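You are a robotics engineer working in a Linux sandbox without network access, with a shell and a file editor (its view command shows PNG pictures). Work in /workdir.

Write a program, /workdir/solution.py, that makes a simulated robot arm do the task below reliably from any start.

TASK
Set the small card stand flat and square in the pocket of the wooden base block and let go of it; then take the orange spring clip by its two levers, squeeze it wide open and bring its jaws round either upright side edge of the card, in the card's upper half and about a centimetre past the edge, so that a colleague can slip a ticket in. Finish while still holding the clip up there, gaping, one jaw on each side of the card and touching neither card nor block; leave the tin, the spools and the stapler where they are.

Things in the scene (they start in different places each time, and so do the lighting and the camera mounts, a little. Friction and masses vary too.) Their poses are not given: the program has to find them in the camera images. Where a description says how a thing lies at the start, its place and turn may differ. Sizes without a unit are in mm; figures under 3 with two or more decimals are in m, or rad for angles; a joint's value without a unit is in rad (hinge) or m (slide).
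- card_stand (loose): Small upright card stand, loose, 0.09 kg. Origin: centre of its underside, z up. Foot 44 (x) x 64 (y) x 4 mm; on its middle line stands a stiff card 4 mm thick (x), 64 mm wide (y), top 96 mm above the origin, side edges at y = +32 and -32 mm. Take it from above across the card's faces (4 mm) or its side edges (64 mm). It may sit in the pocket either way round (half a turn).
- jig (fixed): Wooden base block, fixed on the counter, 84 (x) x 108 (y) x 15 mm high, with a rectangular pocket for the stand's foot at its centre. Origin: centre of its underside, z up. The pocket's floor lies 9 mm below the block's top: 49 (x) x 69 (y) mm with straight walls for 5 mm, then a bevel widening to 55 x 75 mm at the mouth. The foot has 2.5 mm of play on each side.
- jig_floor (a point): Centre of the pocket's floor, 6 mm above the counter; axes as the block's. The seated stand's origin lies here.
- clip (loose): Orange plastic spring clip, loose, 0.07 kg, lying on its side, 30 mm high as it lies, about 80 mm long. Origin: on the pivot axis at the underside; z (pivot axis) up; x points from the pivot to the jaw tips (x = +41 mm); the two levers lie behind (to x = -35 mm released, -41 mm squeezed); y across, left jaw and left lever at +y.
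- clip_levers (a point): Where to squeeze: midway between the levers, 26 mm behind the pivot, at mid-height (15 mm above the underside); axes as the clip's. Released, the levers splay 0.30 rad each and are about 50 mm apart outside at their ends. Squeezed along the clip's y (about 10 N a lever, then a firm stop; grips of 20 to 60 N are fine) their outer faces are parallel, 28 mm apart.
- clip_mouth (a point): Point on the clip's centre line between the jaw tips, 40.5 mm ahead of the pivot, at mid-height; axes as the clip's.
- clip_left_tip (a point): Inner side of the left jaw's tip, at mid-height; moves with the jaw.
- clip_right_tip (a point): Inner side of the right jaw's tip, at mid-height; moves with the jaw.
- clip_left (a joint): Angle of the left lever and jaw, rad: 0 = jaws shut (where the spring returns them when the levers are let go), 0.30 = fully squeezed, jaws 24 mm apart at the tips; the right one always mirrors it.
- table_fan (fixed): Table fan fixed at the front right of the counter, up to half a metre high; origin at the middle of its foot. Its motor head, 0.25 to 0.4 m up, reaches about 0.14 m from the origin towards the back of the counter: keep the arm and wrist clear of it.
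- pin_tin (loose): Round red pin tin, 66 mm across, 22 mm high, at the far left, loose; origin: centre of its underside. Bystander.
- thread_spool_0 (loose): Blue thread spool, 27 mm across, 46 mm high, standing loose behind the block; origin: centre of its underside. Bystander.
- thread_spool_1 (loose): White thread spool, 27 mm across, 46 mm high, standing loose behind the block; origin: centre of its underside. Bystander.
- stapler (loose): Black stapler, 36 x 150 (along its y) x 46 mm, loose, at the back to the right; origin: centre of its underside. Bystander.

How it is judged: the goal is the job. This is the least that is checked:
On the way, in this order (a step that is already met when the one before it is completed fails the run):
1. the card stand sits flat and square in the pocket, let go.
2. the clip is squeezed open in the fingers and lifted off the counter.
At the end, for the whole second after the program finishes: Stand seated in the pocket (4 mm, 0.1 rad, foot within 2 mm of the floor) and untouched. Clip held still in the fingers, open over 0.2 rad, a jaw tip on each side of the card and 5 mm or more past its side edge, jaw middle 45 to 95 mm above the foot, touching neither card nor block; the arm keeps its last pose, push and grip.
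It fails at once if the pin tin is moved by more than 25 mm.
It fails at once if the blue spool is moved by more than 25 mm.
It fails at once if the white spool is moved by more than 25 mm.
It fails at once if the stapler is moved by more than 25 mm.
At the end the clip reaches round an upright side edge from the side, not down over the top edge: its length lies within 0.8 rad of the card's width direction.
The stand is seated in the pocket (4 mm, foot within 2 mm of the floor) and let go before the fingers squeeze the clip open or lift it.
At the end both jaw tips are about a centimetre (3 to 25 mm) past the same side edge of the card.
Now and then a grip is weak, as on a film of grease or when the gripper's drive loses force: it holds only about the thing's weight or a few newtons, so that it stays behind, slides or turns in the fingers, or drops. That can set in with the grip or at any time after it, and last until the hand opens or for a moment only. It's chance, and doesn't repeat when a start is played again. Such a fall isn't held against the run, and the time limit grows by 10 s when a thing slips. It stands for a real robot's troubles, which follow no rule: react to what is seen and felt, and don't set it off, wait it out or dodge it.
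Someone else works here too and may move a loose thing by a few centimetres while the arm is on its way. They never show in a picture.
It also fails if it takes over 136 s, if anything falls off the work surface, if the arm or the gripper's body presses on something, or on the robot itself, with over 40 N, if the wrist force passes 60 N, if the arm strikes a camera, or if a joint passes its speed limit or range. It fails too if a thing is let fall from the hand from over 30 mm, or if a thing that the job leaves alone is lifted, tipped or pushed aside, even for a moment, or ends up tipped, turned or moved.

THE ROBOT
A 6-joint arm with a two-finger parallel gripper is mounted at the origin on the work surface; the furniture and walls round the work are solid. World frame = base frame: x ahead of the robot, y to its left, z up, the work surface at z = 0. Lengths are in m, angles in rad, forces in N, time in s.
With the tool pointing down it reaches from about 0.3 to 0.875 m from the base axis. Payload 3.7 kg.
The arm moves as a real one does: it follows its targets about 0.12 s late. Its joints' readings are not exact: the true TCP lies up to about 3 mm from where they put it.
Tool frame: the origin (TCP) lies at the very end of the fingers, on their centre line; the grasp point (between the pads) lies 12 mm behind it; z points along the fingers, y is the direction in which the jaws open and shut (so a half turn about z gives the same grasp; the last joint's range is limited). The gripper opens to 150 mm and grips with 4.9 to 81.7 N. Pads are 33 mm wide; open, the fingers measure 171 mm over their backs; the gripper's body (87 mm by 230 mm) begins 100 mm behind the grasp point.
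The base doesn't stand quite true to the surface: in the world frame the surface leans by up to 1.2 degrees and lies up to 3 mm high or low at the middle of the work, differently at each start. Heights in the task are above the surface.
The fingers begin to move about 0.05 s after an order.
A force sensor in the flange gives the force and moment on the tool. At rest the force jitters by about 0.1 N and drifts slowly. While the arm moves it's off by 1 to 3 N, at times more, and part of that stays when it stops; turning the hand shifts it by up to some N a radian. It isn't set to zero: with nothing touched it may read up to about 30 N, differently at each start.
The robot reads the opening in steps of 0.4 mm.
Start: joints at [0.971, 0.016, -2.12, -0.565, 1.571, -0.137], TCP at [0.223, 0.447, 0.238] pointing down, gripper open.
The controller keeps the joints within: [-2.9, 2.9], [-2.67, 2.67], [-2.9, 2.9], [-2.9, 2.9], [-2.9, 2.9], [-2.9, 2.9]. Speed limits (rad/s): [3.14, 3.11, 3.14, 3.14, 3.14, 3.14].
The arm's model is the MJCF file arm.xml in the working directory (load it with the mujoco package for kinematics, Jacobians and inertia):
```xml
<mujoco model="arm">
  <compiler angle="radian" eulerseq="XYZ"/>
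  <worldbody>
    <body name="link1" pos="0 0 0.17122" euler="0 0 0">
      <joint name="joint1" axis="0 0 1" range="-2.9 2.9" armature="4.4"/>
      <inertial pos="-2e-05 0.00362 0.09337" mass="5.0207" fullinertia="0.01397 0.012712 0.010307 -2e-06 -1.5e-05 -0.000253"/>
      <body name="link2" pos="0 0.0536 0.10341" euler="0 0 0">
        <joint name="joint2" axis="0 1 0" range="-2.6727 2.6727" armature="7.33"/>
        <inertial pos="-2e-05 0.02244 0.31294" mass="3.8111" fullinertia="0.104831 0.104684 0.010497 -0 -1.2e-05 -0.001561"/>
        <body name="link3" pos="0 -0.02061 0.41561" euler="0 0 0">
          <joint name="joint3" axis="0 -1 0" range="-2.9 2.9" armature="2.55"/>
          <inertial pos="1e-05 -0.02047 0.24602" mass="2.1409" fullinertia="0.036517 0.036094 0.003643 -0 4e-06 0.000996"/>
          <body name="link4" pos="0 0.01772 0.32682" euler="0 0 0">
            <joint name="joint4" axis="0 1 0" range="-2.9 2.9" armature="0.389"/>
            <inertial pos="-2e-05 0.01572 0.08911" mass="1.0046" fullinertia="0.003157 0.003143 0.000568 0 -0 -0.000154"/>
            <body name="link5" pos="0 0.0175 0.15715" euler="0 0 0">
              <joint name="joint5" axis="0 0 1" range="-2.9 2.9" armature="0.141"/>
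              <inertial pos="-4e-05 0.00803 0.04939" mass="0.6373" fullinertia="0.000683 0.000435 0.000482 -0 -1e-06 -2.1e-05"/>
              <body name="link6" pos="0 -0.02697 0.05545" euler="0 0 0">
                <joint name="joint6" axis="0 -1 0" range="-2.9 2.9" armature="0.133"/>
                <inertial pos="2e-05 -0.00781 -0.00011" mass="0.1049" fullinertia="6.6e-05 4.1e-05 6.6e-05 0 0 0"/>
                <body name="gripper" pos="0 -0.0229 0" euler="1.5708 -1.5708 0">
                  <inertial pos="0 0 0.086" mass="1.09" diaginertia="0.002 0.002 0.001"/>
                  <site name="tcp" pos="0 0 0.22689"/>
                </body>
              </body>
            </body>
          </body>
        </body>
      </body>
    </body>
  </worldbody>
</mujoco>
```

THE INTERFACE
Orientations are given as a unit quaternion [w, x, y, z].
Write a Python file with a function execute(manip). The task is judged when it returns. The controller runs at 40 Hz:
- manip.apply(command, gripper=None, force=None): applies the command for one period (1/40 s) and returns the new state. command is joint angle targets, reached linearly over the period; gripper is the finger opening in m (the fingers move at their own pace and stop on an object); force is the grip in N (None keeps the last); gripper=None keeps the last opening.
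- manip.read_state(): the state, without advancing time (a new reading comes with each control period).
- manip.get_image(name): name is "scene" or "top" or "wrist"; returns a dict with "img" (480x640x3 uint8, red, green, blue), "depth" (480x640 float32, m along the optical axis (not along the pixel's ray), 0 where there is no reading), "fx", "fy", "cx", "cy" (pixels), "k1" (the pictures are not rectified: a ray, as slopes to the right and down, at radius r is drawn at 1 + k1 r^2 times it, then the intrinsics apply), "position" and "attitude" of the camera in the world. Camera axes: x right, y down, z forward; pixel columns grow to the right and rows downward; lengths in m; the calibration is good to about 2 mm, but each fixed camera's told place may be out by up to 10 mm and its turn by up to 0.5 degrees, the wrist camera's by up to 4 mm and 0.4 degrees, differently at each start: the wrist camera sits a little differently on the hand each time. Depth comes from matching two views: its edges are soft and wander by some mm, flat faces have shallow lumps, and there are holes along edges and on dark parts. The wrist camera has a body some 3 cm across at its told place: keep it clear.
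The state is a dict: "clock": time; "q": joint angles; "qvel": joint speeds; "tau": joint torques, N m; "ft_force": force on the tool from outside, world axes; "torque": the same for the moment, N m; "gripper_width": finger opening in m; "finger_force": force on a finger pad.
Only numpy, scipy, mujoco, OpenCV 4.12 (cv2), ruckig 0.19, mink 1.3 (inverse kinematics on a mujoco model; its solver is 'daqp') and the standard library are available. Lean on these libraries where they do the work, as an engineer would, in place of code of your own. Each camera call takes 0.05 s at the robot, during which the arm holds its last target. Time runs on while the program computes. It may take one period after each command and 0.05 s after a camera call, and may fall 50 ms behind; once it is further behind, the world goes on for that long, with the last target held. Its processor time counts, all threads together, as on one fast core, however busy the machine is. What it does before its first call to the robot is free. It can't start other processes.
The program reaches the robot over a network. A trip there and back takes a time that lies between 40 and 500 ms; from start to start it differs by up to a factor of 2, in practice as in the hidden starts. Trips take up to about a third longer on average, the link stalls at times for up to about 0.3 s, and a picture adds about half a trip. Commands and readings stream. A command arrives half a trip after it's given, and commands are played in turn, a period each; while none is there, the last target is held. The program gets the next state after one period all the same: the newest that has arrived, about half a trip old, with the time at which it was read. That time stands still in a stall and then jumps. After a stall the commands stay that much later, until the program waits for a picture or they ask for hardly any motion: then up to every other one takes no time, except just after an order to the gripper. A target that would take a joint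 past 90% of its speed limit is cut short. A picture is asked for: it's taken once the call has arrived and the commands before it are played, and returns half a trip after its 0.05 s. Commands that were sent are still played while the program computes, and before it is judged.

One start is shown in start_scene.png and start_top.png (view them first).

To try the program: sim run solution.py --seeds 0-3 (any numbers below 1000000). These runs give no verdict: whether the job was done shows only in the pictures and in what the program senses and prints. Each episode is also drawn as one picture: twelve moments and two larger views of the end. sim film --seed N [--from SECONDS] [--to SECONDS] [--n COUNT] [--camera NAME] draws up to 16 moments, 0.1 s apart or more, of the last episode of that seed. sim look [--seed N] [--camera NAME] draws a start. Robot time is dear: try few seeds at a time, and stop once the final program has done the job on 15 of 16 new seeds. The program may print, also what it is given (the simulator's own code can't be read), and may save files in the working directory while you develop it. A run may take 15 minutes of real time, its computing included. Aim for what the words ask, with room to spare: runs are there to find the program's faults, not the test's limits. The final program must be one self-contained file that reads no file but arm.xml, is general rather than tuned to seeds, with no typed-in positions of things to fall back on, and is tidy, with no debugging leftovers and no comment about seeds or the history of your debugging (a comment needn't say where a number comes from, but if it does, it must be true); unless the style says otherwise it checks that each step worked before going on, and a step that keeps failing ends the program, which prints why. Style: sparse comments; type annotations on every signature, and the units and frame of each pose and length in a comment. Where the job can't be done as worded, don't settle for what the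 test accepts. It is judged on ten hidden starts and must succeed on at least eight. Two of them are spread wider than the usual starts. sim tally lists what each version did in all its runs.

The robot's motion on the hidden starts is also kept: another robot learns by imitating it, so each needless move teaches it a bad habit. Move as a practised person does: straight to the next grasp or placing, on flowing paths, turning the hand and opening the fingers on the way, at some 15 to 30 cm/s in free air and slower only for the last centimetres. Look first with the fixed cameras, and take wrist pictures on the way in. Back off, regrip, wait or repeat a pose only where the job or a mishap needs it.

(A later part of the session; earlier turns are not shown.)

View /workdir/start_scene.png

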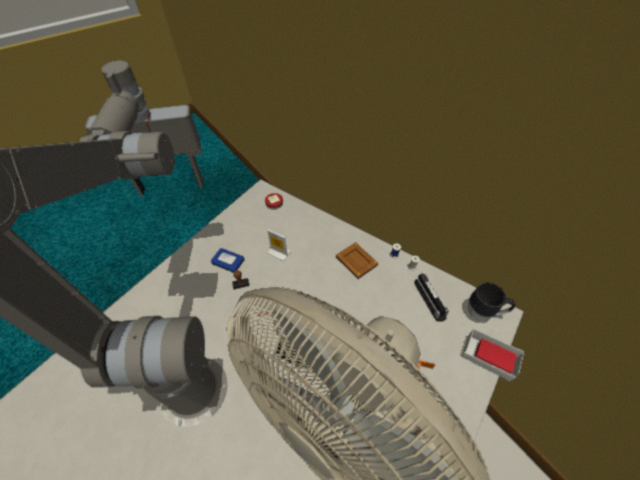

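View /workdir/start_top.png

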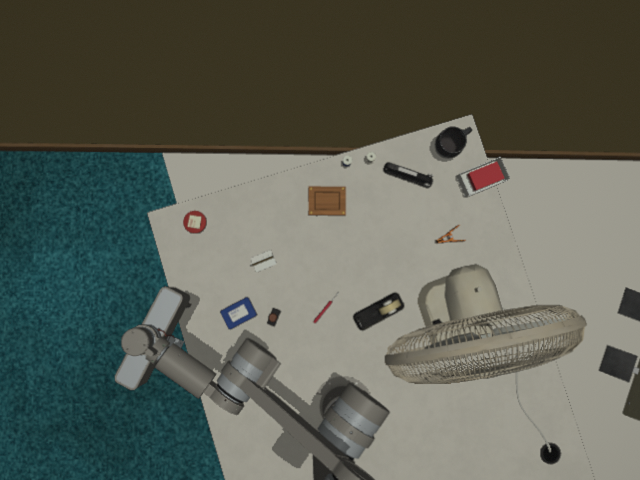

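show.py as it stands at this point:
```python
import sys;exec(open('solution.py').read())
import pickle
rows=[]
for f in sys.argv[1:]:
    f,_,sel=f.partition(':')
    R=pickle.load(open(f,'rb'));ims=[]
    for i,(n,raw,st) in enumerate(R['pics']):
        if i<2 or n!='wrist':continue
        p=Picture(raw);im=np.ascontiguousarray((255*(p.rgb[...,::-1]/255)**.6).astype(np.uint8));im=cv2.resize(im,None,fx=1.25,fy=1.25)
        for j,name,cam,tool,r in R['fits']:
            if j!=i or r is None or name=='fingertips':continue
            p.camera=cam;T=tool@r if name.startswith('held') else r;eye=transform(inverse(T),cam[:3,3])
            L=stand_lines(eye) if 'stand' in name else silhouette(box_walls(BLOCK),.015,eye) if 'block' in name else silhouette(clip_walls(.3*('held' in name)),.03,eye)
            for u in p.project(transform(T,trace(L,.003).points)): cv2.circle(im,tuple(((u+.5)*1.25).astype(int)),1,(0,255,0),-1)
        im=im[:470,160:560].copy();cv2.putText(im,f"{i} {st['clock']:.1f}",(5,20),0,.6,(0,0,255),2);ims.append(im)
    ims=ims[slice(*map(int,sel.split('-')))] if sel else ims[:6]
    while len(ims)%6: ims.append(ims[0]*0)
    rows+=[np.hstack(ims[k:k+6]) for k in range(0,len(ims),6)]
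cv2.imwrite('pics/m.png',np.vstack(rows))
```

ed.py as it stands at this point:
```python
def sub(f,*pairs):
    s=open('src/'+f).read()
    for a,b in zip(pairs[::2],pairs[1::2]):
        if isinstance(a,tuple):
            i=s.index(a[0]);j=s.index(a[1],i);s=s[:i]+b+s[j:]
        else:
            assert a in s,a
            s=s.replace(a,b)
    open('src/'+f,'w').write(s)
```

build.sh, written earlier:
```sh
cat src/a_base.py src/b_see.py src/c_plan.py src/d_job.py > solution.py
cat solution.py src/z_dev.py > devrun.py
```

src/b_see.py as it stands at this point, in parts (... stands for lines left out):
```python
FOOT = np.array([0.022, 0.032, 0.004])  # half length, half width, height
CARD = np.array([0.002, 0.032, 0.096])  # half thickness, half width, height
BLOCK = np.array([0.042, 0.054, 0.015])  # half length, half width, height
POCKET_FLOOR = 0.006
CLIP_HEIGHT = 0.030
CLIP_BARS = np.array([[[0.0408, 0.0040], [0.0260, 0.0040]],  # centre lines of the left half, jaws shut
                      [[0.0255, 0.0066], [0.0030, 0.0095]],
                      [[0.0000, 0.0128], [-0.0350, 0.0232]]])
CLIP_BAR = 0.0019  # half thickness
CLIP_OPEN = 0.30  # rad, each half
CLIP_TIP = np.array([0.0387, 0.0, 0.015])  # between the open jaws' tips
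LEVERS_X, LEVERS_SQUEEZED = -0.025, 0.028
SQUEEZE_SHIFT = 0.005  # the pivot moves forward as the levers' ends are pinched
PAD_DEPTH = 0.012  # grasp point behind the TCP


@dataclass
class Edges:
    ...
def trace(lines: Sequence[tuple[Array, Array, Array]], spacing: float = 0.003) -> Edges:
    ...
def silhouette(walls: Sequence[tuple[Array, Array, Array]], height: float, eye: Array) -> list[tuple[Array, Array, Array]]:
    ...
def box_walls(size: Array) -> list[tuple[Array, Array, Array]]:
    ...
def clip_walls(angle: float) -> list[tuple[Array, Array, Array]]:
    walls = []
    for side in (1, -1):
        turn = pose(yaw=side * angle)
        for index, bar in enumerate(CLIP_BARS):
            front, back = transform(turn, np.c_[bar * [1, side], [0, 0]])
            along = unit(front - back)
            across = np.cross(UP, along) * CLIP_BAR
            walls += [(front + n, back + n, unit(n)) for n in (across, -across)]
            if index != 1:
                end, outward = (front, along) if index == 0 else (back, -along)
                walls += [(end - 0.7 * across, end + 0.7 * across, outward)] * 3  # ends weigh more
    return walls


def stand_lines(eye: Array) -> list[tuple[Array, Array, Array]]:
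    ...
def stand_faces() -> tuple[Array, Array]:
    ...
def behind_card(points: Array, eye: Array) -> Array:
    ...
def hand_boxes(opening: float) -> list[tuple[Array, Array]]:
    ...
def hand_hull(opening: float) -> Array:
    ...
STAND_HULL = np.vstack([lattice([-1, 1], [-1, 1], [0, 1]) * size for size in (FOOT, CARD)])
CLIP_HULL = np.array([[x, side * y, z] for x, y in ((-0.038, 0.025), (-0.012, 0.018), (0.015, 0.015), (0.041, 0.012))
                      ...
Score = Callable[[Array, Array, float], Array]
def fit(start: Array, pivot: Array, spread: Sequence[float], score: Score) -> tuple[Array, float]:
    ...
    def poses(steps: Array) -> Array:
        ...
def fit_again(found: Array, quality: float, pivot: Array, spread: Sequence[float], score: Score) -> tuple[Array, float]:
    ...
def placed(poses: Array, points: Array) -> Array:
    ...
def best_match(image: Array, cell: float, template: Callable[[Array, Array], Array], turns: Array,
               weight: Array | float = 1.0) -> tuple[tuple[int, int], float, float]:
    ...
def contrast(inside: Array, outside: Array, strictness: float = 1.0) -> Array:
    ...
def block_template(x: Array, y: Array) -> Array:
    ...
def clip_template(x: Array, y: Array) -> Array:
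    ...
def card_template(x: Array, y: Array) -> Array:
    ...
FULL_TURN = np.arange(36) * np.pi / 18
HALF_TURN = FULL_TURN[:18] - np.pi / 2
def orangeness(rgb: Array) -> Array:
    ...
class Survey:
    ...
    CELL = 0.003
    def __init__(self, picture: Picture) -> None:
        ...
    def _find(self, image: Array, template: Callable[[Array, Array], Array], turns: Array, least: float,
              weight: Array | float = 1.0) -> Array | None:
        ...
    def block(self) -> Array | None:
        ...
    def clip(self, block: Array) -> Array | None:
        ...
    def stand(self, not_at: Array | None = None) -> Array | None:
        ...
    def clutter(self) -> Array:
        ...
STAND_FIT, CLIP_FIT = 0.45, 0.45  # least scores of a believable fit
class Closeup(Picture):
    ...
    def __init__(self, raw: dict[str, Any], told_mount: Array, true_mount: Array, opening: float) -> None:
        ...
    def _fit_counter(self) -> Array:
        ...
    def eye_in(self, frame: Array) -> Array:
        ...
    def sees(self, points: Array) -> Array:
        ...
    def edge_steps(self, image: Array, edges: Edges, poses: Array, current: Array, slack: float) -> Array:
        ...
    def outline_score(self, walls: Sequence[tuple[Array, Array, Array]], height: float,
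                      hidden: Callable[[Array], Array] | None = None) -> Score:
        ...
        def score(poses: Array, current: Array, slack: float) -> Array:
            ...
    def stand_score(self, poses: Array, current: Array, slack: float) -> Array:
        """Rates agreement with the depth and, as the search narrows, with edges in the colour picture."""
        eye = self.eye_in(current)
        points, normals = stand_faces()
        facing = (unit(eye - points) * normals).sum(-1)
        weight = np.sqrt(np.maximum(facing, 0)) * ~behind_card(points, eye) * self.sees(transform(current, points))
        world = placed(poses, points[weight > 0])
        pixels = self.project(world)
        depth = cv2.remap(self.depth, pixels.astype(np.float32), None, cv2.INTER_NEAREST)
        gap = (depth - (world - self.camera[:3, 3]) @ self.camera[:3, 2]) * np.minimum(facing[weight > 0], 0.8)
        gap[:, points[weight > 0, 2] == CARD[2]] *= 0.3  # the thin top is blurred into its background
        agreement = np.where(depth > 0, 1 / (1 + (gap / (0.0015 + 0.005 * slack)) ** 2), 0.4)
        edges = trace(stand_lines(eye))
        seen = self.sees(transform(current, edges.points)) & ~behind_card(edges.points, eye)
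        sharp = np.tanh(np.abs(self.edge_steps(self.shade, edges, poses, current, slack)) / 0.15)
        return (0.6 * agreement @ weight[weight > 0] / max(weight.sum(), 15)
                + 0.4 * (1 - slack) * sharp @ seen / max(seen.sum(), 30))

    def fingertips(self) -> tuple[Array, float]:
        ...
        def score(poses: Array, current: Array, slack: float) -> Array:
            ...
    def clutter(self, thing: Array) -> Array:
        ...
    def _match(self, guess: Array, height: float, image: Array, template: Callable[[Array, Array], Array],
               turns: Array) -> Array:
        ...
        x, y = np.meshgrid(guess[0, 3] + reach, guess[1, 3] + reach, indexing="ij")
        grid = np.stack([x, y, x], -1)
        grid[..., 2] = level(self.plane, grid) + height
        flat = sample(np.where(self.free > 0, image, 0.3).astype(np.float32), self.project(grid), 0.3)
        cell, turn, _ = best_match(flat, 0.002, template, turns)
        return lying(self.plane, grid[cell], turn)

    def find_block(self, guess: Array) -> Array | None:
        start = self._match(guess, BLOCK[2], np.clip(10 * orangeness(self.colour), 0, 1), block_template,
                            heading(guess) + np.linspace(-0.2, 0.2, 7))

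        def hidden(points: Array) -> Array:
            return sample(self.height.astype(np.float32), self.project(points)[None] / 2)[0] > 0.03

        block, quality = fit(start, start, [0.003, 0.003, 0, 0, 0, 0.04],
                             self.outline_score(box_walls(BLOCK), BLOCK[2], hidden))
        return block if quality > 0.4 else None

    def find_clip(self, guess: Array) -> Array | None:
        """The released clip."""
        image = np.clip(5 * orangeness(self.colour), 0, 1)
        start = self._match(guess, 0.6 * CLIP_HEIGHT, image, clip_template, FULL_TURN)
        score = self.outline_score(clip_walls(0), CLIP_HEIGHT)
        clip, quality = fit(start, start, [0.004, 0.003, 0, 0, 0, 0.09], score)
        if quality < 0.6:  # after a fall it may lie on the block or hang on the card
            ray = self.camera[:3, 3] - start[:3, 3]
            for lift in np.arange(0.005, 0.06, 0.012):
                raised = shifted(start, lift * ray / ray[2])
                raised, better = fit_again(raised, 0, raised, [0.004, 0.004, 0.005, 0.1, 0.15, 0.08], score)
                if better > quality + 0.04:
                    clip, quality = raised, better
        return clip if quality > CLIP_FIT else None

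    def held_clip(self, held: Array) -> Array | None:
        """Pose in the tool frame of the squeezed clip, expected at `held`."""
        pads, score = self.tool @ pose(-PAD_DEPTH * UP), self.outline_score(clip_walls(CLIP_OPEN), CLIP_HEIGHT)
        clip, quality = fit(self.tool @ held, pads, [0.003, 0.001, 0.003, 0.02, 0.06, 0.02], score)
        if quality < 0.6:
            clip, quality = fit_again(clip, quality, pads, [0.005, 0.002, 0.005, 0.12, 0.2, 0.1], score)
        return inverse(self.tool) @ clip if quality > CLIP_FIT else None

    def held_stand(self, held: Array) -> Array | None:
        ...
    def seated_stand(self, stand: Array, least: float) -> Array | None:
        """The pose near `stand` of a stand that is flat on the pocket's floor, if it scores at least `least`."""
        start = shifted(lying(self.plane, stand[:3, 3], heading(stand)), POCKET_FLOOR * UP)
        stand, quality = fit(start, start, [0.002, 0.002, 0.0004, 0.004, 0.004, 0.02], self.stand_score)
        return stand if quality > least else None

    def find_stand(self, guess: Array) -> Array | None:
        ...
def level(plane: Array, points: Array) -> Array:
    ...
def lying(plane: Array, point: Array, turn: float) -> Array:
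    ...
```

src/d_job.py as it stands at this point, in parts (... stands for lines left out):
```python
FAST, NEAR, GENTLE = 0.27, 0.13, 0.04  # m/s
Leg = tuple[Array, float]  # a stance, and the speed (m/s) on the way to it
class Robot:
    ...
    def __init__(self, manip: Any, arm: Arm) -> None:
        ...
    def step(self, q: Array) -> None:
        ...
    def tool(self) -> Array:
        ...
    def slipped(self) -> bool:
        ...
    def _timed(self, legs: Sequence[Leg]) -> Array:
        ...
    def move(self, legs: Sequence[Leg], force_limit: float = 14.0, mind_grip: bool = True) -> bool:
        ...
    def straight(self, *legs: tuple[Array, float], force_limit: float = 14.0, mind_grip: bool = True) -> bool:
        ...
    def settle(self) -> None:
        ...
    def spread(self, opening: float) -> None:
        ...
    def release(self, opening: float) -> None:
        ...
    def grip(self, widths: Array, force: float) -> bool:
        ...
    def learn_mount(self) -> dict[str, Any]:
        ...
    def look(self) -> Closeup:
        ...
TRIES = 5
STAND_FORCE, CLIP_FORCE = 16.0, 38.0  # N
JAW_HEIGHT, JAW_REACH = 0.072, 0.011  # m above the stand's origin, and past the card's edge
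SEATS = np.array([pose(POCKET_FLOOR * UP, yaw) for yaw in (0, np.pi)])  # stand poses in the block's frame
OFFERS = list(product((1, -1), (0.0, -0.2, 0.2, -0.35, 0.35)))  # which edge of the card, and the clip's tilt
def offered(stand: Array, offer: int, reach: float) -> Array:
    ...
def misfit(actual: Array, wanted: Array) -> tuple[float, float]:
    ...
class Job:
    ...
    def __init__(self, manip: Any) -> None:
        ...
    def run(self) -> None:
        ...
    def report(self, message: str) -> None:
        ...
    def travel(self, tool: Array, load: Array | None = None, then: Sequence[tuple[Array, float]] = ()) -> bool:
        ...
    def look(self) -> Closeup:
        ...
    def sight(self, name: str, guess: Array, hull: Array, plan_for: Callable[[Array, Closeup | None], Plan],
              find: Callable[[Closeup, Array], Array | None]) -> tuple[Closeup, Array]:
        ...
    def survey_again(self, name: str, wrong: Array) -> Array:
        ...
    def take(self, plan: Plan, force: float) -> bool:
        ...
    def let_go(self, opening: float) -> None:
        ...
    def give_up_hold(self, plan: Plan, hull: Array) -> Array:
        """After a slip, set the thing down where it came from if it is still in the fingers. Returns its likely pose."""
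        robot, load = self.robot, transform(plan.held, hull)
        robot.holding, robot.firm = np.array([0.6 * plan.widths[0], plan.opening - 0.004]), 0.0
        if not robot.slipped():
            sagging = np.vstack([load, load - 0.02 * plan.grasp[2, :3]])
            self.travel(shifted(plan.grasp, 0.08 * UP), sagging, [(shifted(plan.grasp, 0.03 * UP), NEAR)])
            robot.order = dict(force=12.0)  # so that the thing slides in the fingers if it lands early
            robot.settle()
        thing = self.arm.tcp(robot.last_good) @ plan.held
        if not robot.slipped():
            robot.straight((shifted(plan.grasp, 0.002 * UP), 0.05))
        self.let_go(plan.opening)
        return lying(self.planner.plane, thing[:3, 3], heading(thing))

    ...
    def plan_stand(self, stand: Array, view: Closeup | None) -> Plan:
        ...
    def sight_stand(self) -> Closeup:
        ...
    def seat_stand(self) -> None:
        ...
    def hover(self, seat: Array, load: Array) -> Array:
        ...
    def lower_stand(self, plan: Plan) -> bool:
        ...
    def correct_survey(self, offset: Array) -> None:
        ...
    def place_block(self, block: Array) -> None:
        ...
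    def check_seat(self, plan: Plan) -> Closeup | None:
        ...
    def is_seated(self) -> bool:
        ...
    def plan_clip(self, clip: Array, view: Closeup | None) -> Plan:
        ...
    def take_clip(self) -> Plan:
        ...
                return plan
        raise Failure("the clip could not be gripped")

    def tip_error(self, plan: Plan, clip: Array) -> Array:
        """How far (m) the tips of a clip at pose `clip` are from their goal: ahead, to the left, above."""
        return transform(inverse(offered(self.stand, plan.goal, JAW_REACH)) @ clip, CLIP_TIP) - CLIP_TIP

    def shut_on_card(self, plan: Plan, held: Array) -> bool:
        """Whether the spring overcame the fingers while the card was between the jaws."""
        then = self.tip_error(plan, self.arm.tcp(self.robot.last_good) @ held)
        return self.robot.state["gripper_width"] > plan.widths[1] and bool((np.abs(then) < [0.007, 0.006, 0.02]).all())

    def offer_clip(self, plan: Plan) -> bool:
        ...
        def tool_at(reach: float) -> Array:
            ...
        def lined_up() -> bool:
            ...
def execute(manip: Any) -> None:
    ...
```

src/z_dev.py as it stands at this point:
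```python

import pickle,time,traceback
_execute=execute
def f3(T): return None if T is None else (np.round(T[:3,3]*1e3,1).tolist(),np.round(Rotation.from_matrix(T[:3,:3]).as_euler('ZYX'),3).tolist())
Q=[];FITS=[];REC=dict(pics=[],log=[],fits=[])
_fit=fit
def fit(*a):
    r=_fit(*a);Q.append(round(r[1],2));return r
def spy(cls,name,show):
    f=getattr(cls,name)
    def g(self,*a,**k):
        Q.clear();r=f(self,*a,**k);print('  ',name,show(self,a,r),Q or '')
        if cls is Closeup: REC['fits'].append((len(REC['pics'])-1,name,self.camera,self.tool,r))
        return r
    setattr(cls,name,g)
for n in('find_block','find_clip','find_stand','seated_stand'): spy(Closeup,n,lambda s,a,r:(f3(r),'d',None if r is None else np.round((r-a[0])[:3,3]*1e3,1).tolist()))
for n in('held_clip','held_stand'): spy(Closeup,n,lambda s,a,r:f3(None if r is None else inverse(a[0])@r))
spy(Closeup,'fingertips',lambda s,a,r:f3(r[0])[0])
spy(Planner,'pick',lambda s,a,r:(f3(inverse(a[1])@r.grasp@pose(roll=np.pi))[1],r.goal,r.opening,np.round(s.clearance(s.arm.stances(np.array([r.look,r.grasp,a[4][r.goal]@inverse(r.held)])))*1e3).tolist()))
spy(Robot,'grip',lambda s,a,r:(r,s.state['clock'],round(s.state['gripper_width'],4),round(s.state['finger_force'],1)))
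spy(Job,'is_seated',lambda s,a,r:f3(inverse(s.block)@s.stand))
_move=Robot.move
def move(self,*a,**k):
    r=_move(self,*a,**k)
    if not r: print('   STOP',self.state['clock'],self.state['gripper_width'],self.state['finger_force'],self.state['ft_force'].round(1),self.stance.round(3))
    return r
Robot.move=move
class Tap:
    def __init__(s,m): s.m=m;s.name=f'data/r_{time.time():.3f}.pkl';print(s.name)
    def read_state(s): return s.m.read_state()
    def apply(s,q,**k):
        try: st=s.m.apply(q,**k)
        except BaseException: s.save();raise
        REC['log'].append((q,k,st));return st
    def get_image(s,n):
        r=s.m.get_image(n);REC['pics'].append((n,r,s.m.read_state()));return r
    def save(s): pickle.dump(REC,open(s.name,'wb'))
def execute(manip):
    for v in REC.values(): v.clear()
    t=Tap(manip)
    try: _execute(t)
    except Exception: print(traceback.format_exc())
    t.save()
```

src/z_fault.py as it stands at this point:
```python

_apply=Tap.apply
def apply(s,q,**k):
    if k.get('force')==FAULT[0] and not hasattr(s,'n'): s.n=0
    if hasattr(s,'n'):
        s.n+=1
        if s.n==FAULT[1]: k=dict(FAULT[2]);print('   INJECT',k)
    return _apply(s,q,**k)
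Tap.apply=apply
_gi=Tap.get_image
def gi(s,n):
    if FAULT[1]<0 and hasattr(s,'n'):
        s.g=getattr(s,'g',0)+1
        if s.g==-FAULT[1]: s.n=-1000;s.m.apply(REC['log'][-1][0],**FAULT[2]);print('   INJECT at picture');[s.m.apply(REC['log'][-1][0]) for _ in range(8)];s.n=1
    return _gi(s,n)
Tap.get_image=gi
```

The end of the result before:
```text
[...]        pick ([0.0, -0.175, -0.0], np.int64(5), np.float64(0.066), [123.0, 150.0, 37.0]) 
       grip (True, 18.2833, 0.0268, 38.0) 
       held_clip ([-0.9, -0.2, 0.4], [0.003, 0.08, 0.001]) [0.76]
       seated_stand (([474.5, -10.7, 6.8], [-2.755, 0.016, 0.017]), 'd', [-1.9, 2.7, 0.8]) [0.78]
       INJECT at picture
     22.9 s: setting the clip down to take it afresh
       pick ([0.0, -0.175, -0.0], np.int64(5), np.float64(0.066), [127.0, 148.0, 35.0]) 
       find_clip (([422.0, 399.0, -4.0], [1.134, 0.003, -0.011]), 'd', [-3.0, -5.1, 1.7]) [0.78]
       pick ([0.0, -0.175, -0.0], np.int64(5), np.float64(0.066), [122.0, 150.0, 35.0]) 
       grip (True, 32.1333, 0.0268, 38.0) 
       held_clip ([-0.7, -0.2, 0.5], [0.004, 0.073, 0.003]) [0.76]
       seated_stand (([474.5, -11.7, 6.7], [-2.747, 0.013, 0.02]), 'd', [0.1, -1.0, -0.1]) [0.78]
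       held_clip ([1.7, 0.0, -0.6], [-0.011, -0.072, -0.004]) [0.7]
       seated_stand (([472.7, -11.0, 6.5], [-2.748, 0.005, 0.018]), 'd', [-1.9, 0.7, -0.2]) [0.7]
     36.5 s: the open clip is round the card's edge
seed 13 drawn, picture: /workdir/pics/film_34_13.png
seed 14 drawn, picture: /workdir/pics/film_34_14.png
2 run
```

```bash
cd /workdir; python show.py data/r_1799218145.452.pkl:2-14 data/r_1799218145.493.pkl:0-6
```

View /workdir/pics/m.png

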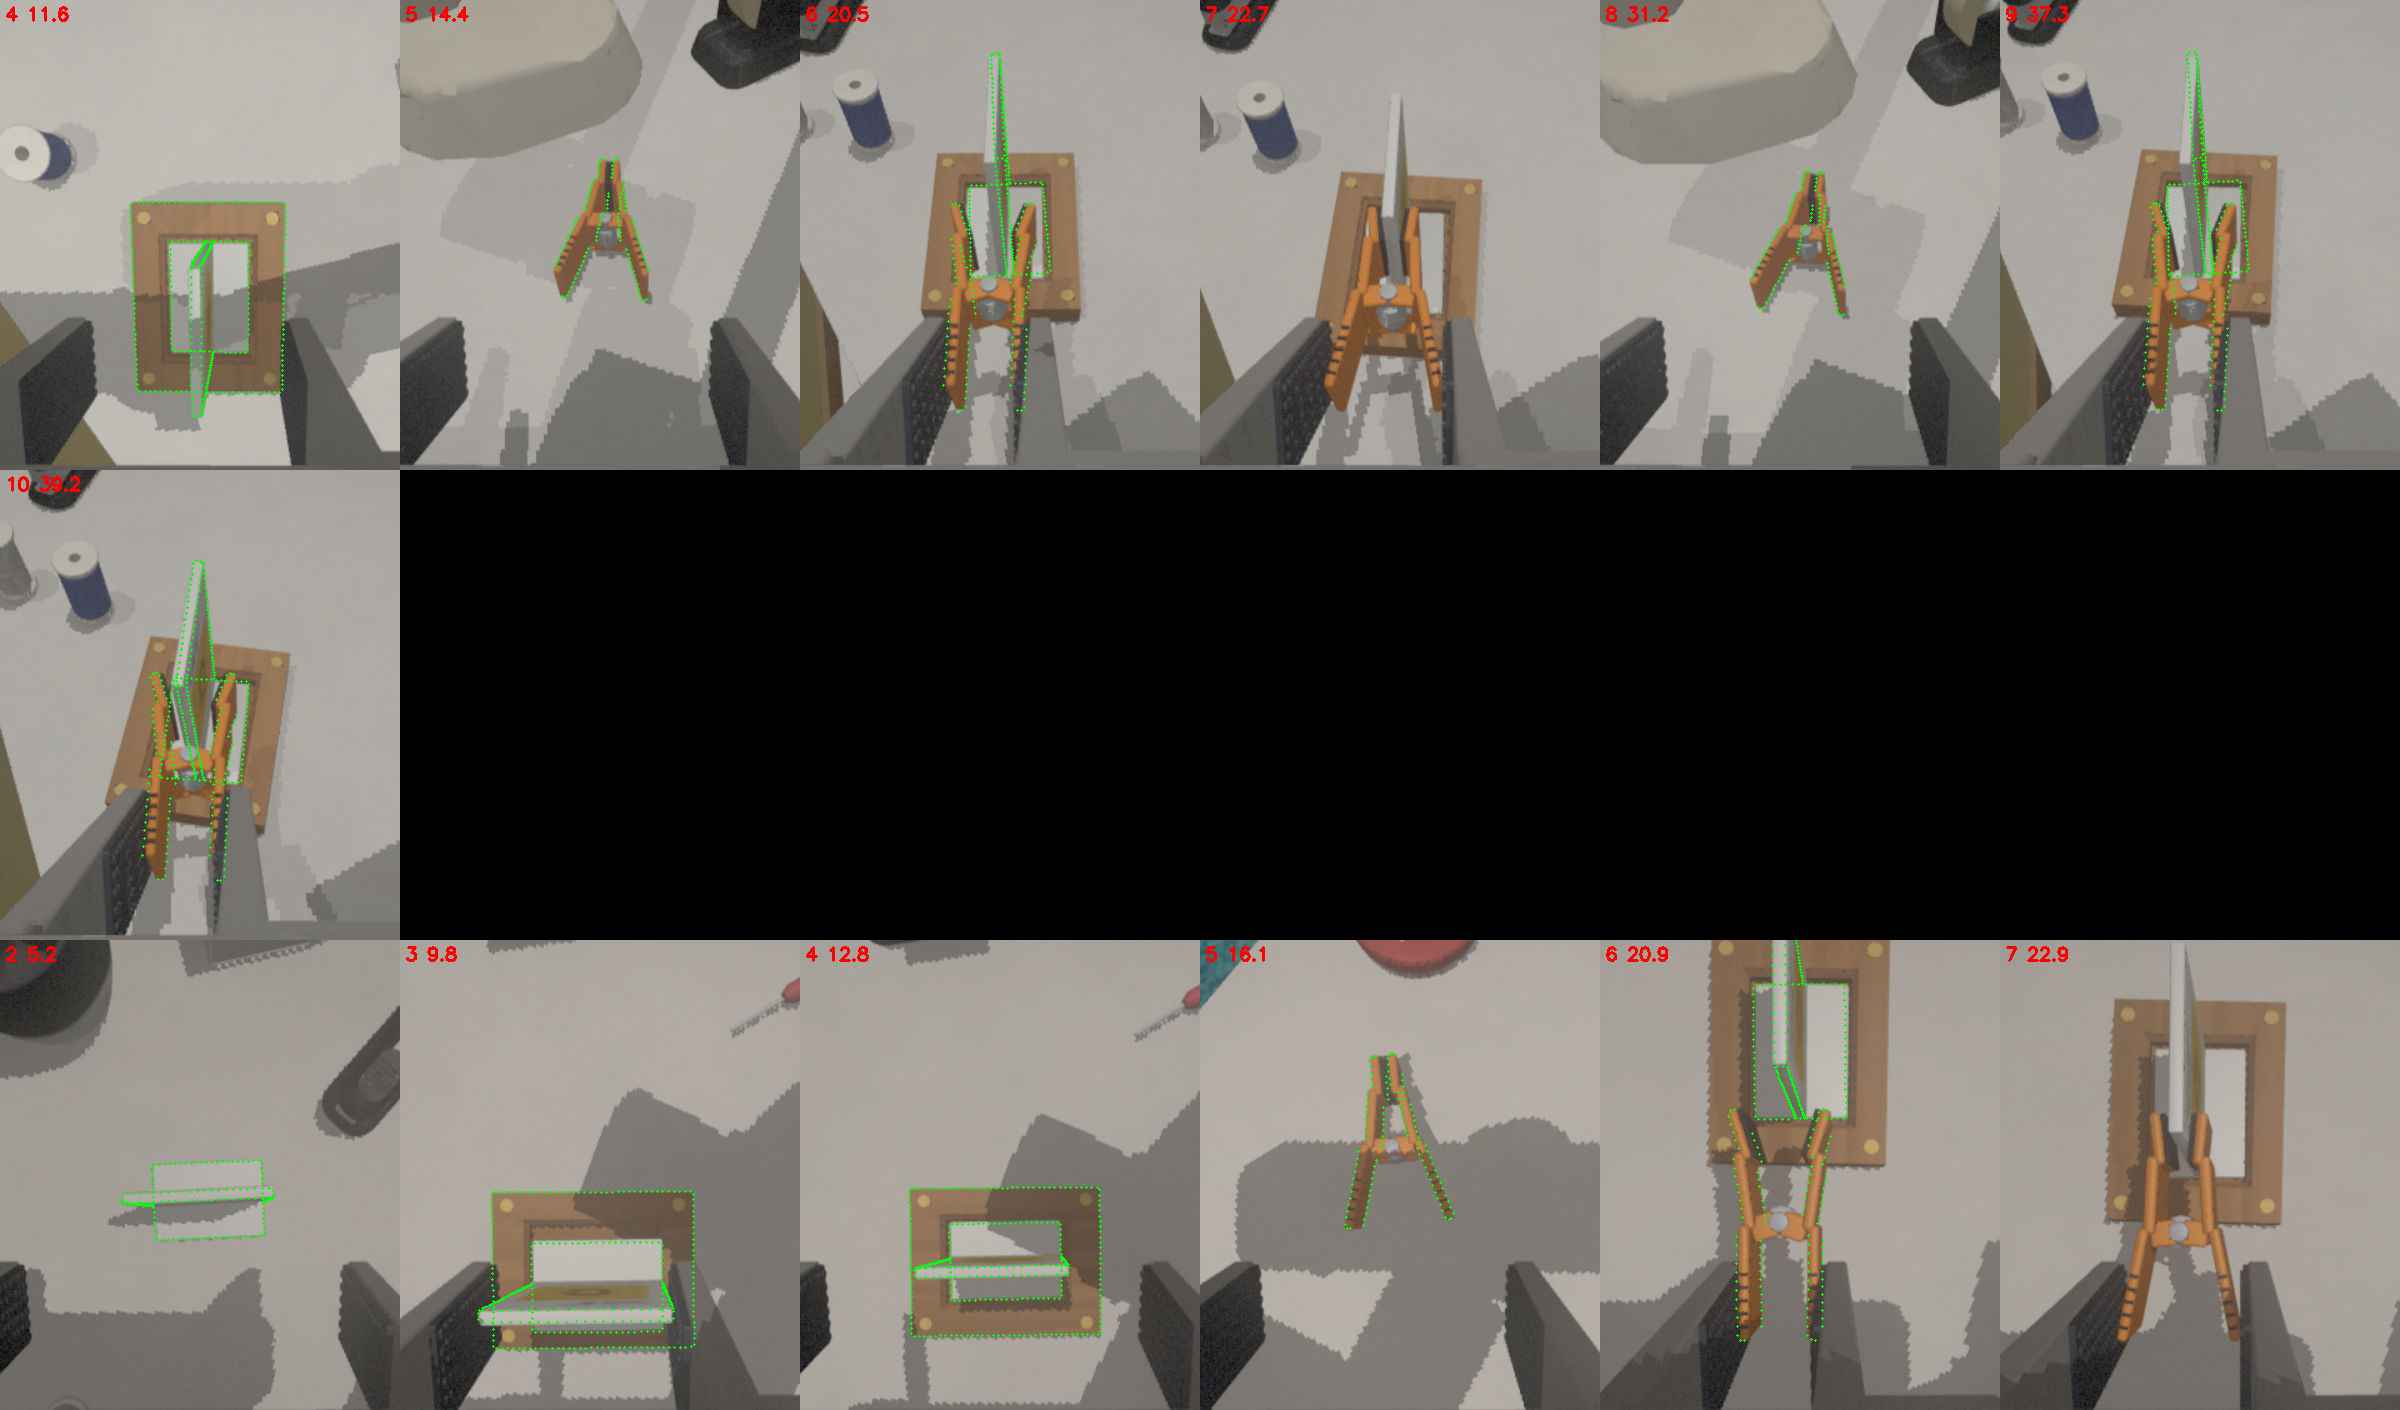

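```bash
cd /workdir; python - <<'E'
from ed import sub
sub('b_see.py',
("    def find_block","    def find_clip"),'''    def find_block(self, guess: Array) -> Array | None:
        return self.fit_block(self._match(guess, BLOCK[2], np.clip(10 * orangeness(self.colour), 0, 1), block_template,
                                          heading(guess) + np.linspace(-0.2, 0.2, 7)))

    def fit_block(self, guess: Array) -> Array | None:
        """The block, if it is within a few mm of `guess`."""
        def hidden(points: Array) -> Array:
            return sample(self.height.astype(np.float32), self.project(points)[None] / 2)[0] > 0.03

        start = lying(self.plane, guess[:3, 3], heading(guess))
        block, quality = fit(start, start, [0.003, 0.003, 0, 0, 0, 0.04],
                             self.outline_score(box_walls(BLOCK), BLOCK[2], hidden))
        return block if quality > 0.35 else None

    def cover_clip(self, clip: Array, angle: float) -> None:
        """Mask out the clip at pose `clip`, open by `angle`, so that it does not disturb fits to what lies behind."""
        hub = (np.array([0, -0.012, 0]), np.array([0, 0.012, 0]), UP)
        for start, end, _ in [*clip_walls(angle), hub]:
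            wall = np.array([start, end, start + CLIP_HEIGHT * UP, end + CLIP_HEIGHT * UP])
            outline = cv2.convexHull(self.project(transform(clip, wall)).astype(np.int32))
            cv2.fillConvexPoly(self.free, outline, 0)
            cv2.polylines(self.free, [outline], True, 0, 9)

''',
'''    def held_clip(self, held: Array) -> Array | None:
        """Pose in the tool frame of the squeezed clip, expected at `held`."""''','''    def held_clip(self, held: Array, angle: float) -> Array | None:
        """Pose in the tool frame of the clip, open by `angle` and expected at `held`."""''',
"clip_walls(CLIP_OPEN), CLIP","clip_walls(angle), CLIP",
"[0.002, 0.002, 0.0004, 0.004, 0.004, 0.02]","[0.001, 0.001, 0.0004, 0.004, 0.004, 0.012]",
"0.4 * (1 - slack) * sharp","0.4 * (1 - 0.5 * slack) * sharp",
"and, as the search narrows, with edges","and with edges",
"LEVERS_X, LEVERS_SQUEEZED = -0.025, 0.028","LEVERS_X, LEVERS_SQUEEZED, LEVERS_RELEASED = -0.025, 0.028, 0.049",
"+= [(end - 0.7 * across, end + 0.7 * across, outward)] * 3","+= [(end - 0.7 * across, end + 0.7 * across, outward)] * 3")
sub('d_job.py',
("    def shut_on_card","def execute"),'''    def check_offer(self, view: Closeup, held: Array) -> Array | None:
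        """Measure the held clip, then the stand behind it. Returns the clip's pose in the tool frame."""
        angle = CLIP_OPEN
        if view.opening > self.robot.holding[1]:
            angle = float(np.interp(view.opening, [LEVERS_SQUEEZED, LEVERS_RELEASED], [CLIP_OPEN, 0]))
        held = view.held_clip(held, angle)
        if held is None:
            return None
        view.cover_clip(view.tool @ held, angle)
        block, stand = view.fit_block(self.block), self.stand
        if block is not None:
            self.block, stand = block, block @ inverse(self.block) @ stand
        stand = view.seated_stand(stand, STAND_FIT)
        if stand is None:
            self.report("the stand is no longer seen in the pocket")
            self.seated = False
            return None
        self.stand = self.planner.card = stand
        return held

    def offer_clip(self, plan: Plan) -> bool:
        """Bring the open jaws round the card's edge; False if the clip had to be given up."""
        robot, held, fresh_grip = self.robot, plan.held, False

        def tool_at(reach: float) -> Array:
            return offered(self.stand, plan.goal, reach) @ inverse(held)

        def within(*bounds: float) -> bool:
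            return bool((np.abs(self.tip_error(plan, robot.tool() @ held)) < bounds).all())

        def lined_up() -> bool:
            return within(0.04, 0.02, 0.02) and misfit(robot.tool(), tool_at(0))[1] < 0.45

        for _ in range(TRIES + 2):
            if not lined_up():
                self.travel(tool_at(-0.032), transform(held, CLIP_HULL), [(tool_at(-0.014), NEAR)])
            if robot.slipped() and not within(0.007, 0.007, 0.02):
                break
            seen = self.check_offer(self.look(), held)
            if seen is None:
                break
            moved = not fresh_grip and (misfit(seen, held) > np.array([0.008, 0.2])).any()
            held, fresh_grip = seen, False
            if moved or robot.slipped():
                if not within(0.006, 0.005, 0.02):
                    break
                self.report("the grip is weak: the jaws hold on to the card while the fingers grip afresh")
                robot.release(plan.opening)
                fresh_grip = robot.grip(plan.widths, CLIP_FORCE)
                if not fresh_grip:
                    break
            elif within(0.003, 0.003, 0.008):
                self.report("the open clip is round the card's edge")
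                return True
            elif lined_up():
                mouth = [] if within(JAW_REACH + 0.008, 1, 1) else [(tool_at(-0.008), NEAR)]
                robot.straight(*mouth, (tool_at(JAW_REACH), 0.05), force_limit=6.0)
        self.report("the clip has to be taken afresh")
        if within(0.02, 0.02, 0.03):
            robot.straight((tool_at(-0.032), NEAR), mind_grip=False)
        self.clip = self.give_up_hold(plan, CLIP_HULL)
        return False


''',
'''        if not robot.slipped():
            sagging = np.vstack([load, load - 0.02 * plan.grasp[2, :3]])
            self.travel(shifted(plan.grasp, 0.08 * UP), sagging, [(shifted(plan.grasp, 0.03 * UP), NEAR)])
            robot.order = dict(force=12.0)  # so that the thing slides in the fingers if it lands early
            robot.settle()
''','''        if not robot.slipped() and np.linalg.norm((robot.tool() - plan.grasp)[:2, 3]) > 0.01:
            sagging = np.vstack([load, load - 0.02 * plan.grasp[2, :3]])
            self.travel(shifted(plan.grasp, 0.08 * UP), sagging, [(shifted(plan.grasp, 0.03 * UP), NEAR)])
        robot.settle()
''',
'''            robot.straight((shifted(plan.grasp, 0.002 * UP), 0.05))
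''','''            robot.order = dict(force=12.0)  # so that the thing slides in the fingers if it lands early
            robot.straight((shifted(plan.grasp, 0.002 * UP), 0.05))
''')
s=open('src/z_dev.py').read().replace("('find_block',","('fit_block',");open('src/z_dev.py','w').write(s)
E
sh build.sh; cat > t10.py <<'E'
exec(open('devrun.py').read().replace("spy(cls,name,show):\n","spy(cls,name,show):\n    return\n"))
import glob
A=Arm()
for f in sorted(glob.glob('data/r_*'))[4:]:
    R=pickle.load(open(f,'rb'));M=inverse(A.tcp(R['pics'][1][2]['q']))@Picture(R['pics'][1][1]).camera
    F=R['fits'];ss=[x for x in F if x[1]=='seated_stand' and x[4] is not None]
    if not ss: continue
    i0=ss[0][0];S=ss[0][4];B=[x for x in F if 'block' in x[1] and x[0]==i0][0][4];o=[]
    for i,n,cam,tool,r in F:
        if n=='held_clip' and r is not None:
            v=Closeup(R['pics'][i][1],M,inverse(tool)@cam,R['pics'][i][2]['gripper_width']);v.cover_clip(tool@r,.3);Q.clear()
            b=v.fit_block(B);s=v.seated_stand(b@inverse(B)@S,0);d=inverse(inverse(B)@S)@inverse(b)@s
            o.append(f"{Q} b{np.round((inverse(B)@b)[:2,3]*1e3,1)} {heading(inverse(B)@b):.3f} s{np.round(d[:2,3]*1e3,1)} {heading(d):.3f}")
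    print(f[-11:],*o)
E
python t10.py
```

```text
145.584.pkl [0.63, 0.94] b[-0.4  0.3] 0.001 s[ 1.2 -0.4] 0.004 [0.66, 0.88] b[-0.2  0.5] -0.002 s[ 1.2 -0.6] 0.016
146.192.pkl [0.82, 0.91] b[-1.6  2.8] 0.001 s[-0.   1.3] 0.006 [0.82, 0.93] b[-1.7  2.5] 0.001 s[0.6 1.2] -0.010
146.332.pkl [0.86, 0.7] b[0.2 0.2] -0.002 s[-0.9  1.5] 0.008 [0.87, 0.76] b[0.2 0.1] -0.002 s[-1.3  0.8] 0.009
146.405.pkl [0.8, 0.77] b[-0.6  0.3] 0.006 s[ 0.2 -1.3] -0.006 [0.79, 0.78] b[-0.3  0.1] -0.002 s[-0.3 -1.2] -0.005
199.531.pkl [0.84, 0.82] b[-0.9  0.6] -0.001 s[ 0.8 -1.3] -0.002 [0.85, 0.79] b[-0.7  0.7] -0.001 s[ 0.3 -2.1] -0.009
201.182.pkl [0.9, 0.8] b[-0.9  3.4] -0.001 s[-0.5 -0.8] 0.019 [0.9, 0.78] b[-0.8  3.6] -0.000 s[-0.6 -1.3] 0.014
205.181.pkl [0.71, 0.71] b[2.  1.7] 0.000 s[-0.2  1.3] 0.006 [0.73, 0.73] b[2. 2.] -0.003 s[-0.7  0.8] -0.003
225.760.pkl [0.86, 0.82] b[-1.1 -4.2] -0.005 s[-0.3  0.7] -0.009 [0.86, 0.78] b[-1.1 -4.1] -0.003 s[-0.  1.] -0.008
563.703.pkl
666.240.pkl
725.675.pkl [0.85, 0.79] b[-1.2 -4.2] -0.000 s[-0.1 -0.1] -0.004 [0.87, 0.77] b[-1.1 -4.2] -0.002 s[0.1 0.9] 0.001
009.928.pkl [0.84, 0.71] b[-0.9 -3.7] -0.002 s[1.  0.4] 0.014 [0.82, 0.75] b[-0.8 -3.9] -0.001 s[0.1 0.9] 0.015
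010.576.pkl [0.86, 0.84] b[0.6 0.8] -0.001 s[ 0.4 -0.8] 0.007 [0.83, 0.8] b[0.6 0.9] -0.000 s[ 0.4 -2.3] -0.005
145.452.pkl [0.79, 0.79] b[0.7 2. ] 0.001 s[-0.3  0.3] 0.010 [0.79, 0.77] b[0.5 2. ] -0.000 s[-0.5  1. ] 0.052 [0.78, 0.78] b[0.4 1.5] -0.002 s[-0.5  2.8] 0.053
145.493.pkl [0.73, 0.79] b[-0.8  2.1] -0.000 s[-0.  -1.1] 0.013 [0.72, 0.8] b[-0.8  2.1] 0.000 s[ 0.8 -0.1] 0.004 [0.74, 0.76] b[-0.8  2.6] -0.001 s[ 1.3 -0.2] -0.001
```

```bash
cd /workdir; sed -i "s/^    return _apply(s,q,\*\*k)/        if len(FAULT)>3 and s.n==FAULT[1]+FAULT[3]: k=dict(gripper=0.)\n    return _apply(s,q,**k)/" src/z_fault.py; mk(){ (cat devrun.py; echo "FAULT=$2"; cat src/z_fault.py) > $1; }
mk f1.py "(38.,-2,dict(force=4.9))"; mk f2.py "(38.,68,dict(gripper=.06),12)"; mk f3.py "(16.,75,dict(gripper=.012),10)"
(sim run f1.py --seeds 15; sim run f2.py --seeds 16,17; sim run f3.py --seeds 18,19) | grep -v -e '  pick' -e is_seated -e fingertips
```

```text
seed 15: ran (28.63 s, 2.06 s of it while the program computed)
  peaks (forces smoothed over 0.04 s; joint_speed as a share of its limit): {'wrist_N': 6.17, 'joint_speed': 0.54}
  printed:
    data/r_1799218381.563.pkl
       find_stand (([473.6, -225.7, -4.0], [0.826, -0.012, 0.011]), 'd', [1.9, -4.9, -4.0]) [0.76]
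       grip (True, 8.2, 0.0049, 16.0) 
       held_stand ([-0.3, -2.2, -0.8], [-0.014, -0.004, -0.019]) [0.82]
       fit_block (([482.3, 22.8, 0.1], [-0.457, 0.004, 0.009]), 'd', [-3.6, -6.3, -0.1]) [0.63]
       fit_block (([481.6, 22.4, -0.0], [-0.459, 0.004, 0.008]), 'd', [-0.7, -0.4, -0.0]) [0.7]
       seated_stand (([482.7, 22.6, 5.8], [2.692, -0.006, -0.006]), 'd', [0.4, -0.1, -0.3]) [0.81]
     14.6 s: the stand is seated
       find_clip (([462.1, 337.7, 2.7], [-0.076, -0.0, 0.016]), 'd', [-1.5, 3.3, 2.7]) [0.72]
       grip (True, 19.6167, 0.0268, 37.9) 
       held_clip ([1.1, 0.1, -2.9], [-0.003, -0.002, 0.014]) [0.67]
       fit_block (([482.6, 25.0, -2.1], [-0.459, -0.003, 0.016]), 'd', [0.9, 2.6, -2.0]) [0.8]
       seated_stand (([482.8, 24.0, 4.1], [2.694, 0.009, -0.014]), 'd', [-0.8, -1.2, 0.3]) [0.69]
       INJECT at picture
       held_clip ([-5.5, -0.7, 5.2], [0.0, 0.069, -0.004]) [0.62]
       fit_block (([482.6, 25.0, -2.0], [-0.458, -0.002, 0.016]), 'd', [0.0, -0.0, 0.1]) [0.8]
       seated_stand (([483.1, 23.1, 4.1], [2.706, 0.011, -0.016]), 'd', [0.3, -0.9, -0.0]) [0.73]
     24.2 s: the grip is weak: the jaws hold on to the card while the fingers grip afresh
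       grip (True, 26.05, 0.0268, 38.0) 
       held_clip ([5.4, 1.1, -5.4], [0.009, -0.045, 0.017]) [0.62]
       fit_block (([482.6, 25.0, -2.0], [-0.458, -0.003, 0.016]), 'd', [-0.0, -0.0, -0.0]) [0.8]
       seated_stand (([482.6, 23.0, 4.0], [2.698, 0.008, -0.018]), 'd', [-0.5, -0.1, -0.1]) [0.73]
     26.8 s: the open clip is round the card's edge
seed 15 drawn, picture: /workdir/pics/film_35_15.png
1 run
seed 16: ran (30.5 s, 2.34 s of it while the program computed)
  peaks (forces smoothed over 0.04 s; joint_speed as a share of its limit): {'wrist_N': 5.96, 'joint_speed': 0.54}; upsets: ['card_stand was moved 20 mm at 2.7 s']
  printed:
    data/r_1799218477.355.pkl
       find_stand (([557.2, 246.4, 2.6], [-0.003, 0.001, -0.013]), 'd', [26.7, 8.0, 2.6]) [0.8]
       grip (True, 6.025, 0.0049, 16.0) 
       held_stand ([0.6, -4.1, -0.8], [-0.008, 0.0, 0.003]) [0.8]
       fit_block (([559.2, 34.6, 4.2], [-0.156, 0.001, -0.014]), 'd', [0.2, -1.4, 0.0]) [0.72]
       fit_block (([559.5, 34.4, 4.5], [-0.154, 0.001, -0.014]), 'd', [0.3, -0.1, 0.0]) [0.67]
       seated_stand (([558.7, 34.5, 10.4], [-0.151, 0.009, -0.011]), 'd', [-0.5, -0.1, 0.1]) [0.78]
     11.0 s: the stand is seated
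       find_clip (([630.7, -120.3, 5.1], [-2.95, -0.006, 0.011]), 'd', [-3.8, 1.2, 5.1]) [0.78]
       grip (True, 17.1917, 0.0268, 38.0) 
       INJECT {'gripper': 0.06}
       STOP 18.7917 0.05648 0.0 [4.1 4.  4.8] [ 0.609 -0.108  0.072 -0.007 -0.011 -1.     0.909]
     18.8 s: the clip has to be taken afresh
       STOP 19.3833 0.000353 0.0 [2.8 3.7 4.7] [ 0.617 -0.109  0.09  -0.006 -0.011 -1.     1.238]
       find_clip (([617.4, -128.5, 5.3], [-1.636, -0.013, -0.004]), 'd', [-1.5, 7.6, -0.0]) [0.79]
       grip (True, 23.8833, 0.0268, 38.0) 
       held_clip ([-0.7, 0.1, -2.0], [0.008, 0.044, 0.005]) [0.75]
       fit_block (([559.1, 34.5, 3.5], [-0.156, 0.002, -0.013]), 'd', [-0.3, 0.1, -0.9]) [0.81]
       seated_stand (([557.8, 32.6, 9.7], [-0.157, 0.01, -0.011]), 'd', [-0.6, -2.1, 0.3]) [0.76]
       held_clip ([-0.8, 0.2, -0.3], [0.006, 0.034, 0.005]) [0.7]
       fit_block (([559.0, 34.1, 3.5], [-0.154, 0.002, -0.014]), 'd', [-0.1, -0.4, -0.0]) [0.78]
       seated_stand (([558.4, 32.3, 9.7], [-0.149, 0.005, -0.016]), 'd', [0.7, 0.2, -0.0]) [0.78]
     28.7 s: the open clip is round the card's edge
seed 17: ran (33.25 s, 2.27 s of it while the program computed)
  peaks (forces smoothed over 0.04 s; joint_speed as a share of its limit): {'wrist_N': 6.43, 'joint_speed': 0.54}
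  printed:
    data/r_1799218477.280.pkl
       find_stand (([448.0, -139.0, -1.8], [1.153, -0.009, 0.001]), 'd', [20.1, -9.7, -1.8]) [0.76]
       grip (True, 8.05, 0.0049, 16.0) 
       held_stand ([-1.8, -0.6, 0.3], [-0.017, 0.007, -0.006]) [0.83]
       fit_block (([507.3, -25.3, 0.9], [-0.136, -0.007, 0.014]), 'd', [-1.8, -7.6, -0.1]) [0.83]
       fit_block (([505.2, -31.3, 0.8], [-0.135, -0.007, 0.015]), 'd', [-2.1, -10.0, -0.2]) [0.83]
       seated_stand (([506.4, -29.0, 7.0], [3.014, 0.007, -0.013]), 'd', [-0.8, -3.6, 0.1]) [0.82]
     14.5 s: the stand is seated
       find_clip (([520.5, 212.4, 3.1], [0.863, -0.014, 0.002]), 'd', [-2.8, 0.7, 3.1]) [0.86]
       grip (True, 19.475, 0.0268, 38.0) 
       INJECT {'gripper': 0.06}
       STOP 21.0833 0.057186 0.0 [13.4  0.8 -3.6] [ 0.518  0.125  0.07   0.008  0.012 -1.     1.14 ]
     21.1 s: the clip has to be taken afresh
       STOP 21.6833 0.000353 0.0 [12.7 -1.  -3.9] [ 0.515  0.138  0.087  0.008  0.012 -1.     0.801]
       find_clip (([528.5, 158.0, 2.2], [-0.248, -0.003, 0.01]), 'd', [-9.7, 38.3, 0.1]) [0.89]
       grip (True, 26.9917, 0.0268, 38.0) 
       held_clip ([-0.6, -0.2, 1.0], [-0.001, 0.052, 0.008]) [0.83]
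       fit_block (([503.7, -28.8, -0.0], [-0.138, -0.001, 0.01]), 'd', [-1.5, 2.5, -0.8]) [0.85]
       seated_stand (([504.7, -26.3, 5.9], [3.021, 0.006, -0.012]), 'd', [-0.3, 0.2, -0.3]) [0.72]
       held_clip ([0.7, -0.1, -0.7], [0.0, -0.019, -0.009]) [0.8]
       fit_block (([503.8, -28.7, -0.2], [-0.138, -0.001, 0.01]), 'd', [0.1, 0.1, -0.2]) [0.85]
       seated_stand (([504.7, -25.9, 5.9], [2.993, 0.004, -0.005]), 'd', [-0.1, 0.3, 0.2]) [0.7]
     31.4 s: the open clip is round the card's edge
seed 16 drawn, picture: /workdir/pics/film_37_16.png
seed 17 drawn, picture: /workdir/pics/film_37_17.png
2 run
seed 18: ran (61.17 s, 2.11 s of it while the program computed)
  peaks (forces smoothed over 0.04 s; joint_speed as a share of its limit): {'wrist_N': 7.31, 'joint_speed': 0.54}; upsets: ['card_stand was moved 35 mm at 5.0 s']
  printed:
    data/r_1799218575.612.pkl
       find_stand (([685.5, -181.6, 4.7], [0.823, -0.011, -0.014]), 'd', [26.6, 3.4, 4.7]) [0.28, 0.48, 0.49, 0.63, 0.64, 0.56]
       grip (True, 8.725, 0.0049, 16.0) 
       INJECT {'gripper': 0.012}
       STOP 10.525 0.012002 0.0 [-0.3 -8.9  1.1] [ 0.572  0.013  0.1   -0.     0.    -1.     1.823]
     10.5 s: the stand is not held as it should be
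       STOP 10.8917 0.000353 0.0 [-0.5 -9.1  0.4] [ 0.572  0.013  0.115  0.    -0.    -1.     1.82 ]
       find_stand (None, 'd', None) 
     13.5 s: the stand is not in full view
       find_stand (None, 'd', None) 
     15.1 s: the stand is not in full view
       find_stand (None, 'd', None) 
     22.0 s: the stand is not in full view
       find_stand (None, 'd', None) 
     23.6 s: the stand is not in full view
       find_stand (([752.7, -271.5, 3.2], [-1.461, -0.067, 0.067]), 'd', [52.8, -168.7, 3.2]) [0.36, 0.46, 0.47]
       grip (False, 34.325, 0.0124, 14.9) 
     34.3 s: the fingers did not get a firm hold
       find_stand (None, 'd', None) 
     39.0 s: the stand is not in full view
       find_stand (None, 'd', None) 
     40.9 s: the stand is not in full view
       find_stand (None, 'd', None) 
     49.1 s: the stand is not in full view
       find_stand (None, 'd', None) 
     50.7 s: the stand is not in full view
       find_stand (None, 'd', None) 
     57.6 s: the stand is not in full view
       find_stand (([314.1, -124.4, -9.5], [0.5, -0.261, -0.11]), 'd', [25.1, -12.7, -9.5]) [0.36, 0.47, 0.48]
    Giving up: there is no grip that keeps the arm in reach and clear of the fan
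seed 19: ran (31.28 s, 1.57 s of it while the program computed)
  peaks (forces smoothed over 0.04 s; joint_speed as a share of its limit): {'wrist_N': 5.33, 'joint_speed': 0.54}
  printed:
    data/r_1799218575.575.pkl
       find_stand (([589.6, -139.9, -1.9], [1.205, -0.011, -0.013]), 'd', [-11.0, -16.4, -1.9]) [0.83]
       grip (True, 7.3, 0.0049, 16.0) 
       INJECT {'gripper': 0.012}
      9.5 s: the stand is not held as it should be
       find_stand (None, 'd', None) 
     11.4 s: the stand is not in full view
       find_stand (None, 'd', None) 
     12.9 s: the stand is not in full view
       find_stand (None, 'd', None) [0.31, 0.37, 0.41]
     19.4 s: the stand is not in full view
       find_stand (None, 'd', None) [0.33, 0.41, 0.45]
     21.2 s: the stand is not in full view
       find_stand (None, 'd', None) 
     26.5 s: the stand is not in full view
       find_stand (None, 'd', None) 
     28.0 s: the stand is not in full view
    Giving up: the wrist camera does not find the stand
seed 18 drawn, picture: /workdir/pics/film_39_18.png
seed 19 drawn, picture: /workdir/pics/film_39_19.png
2 run
```

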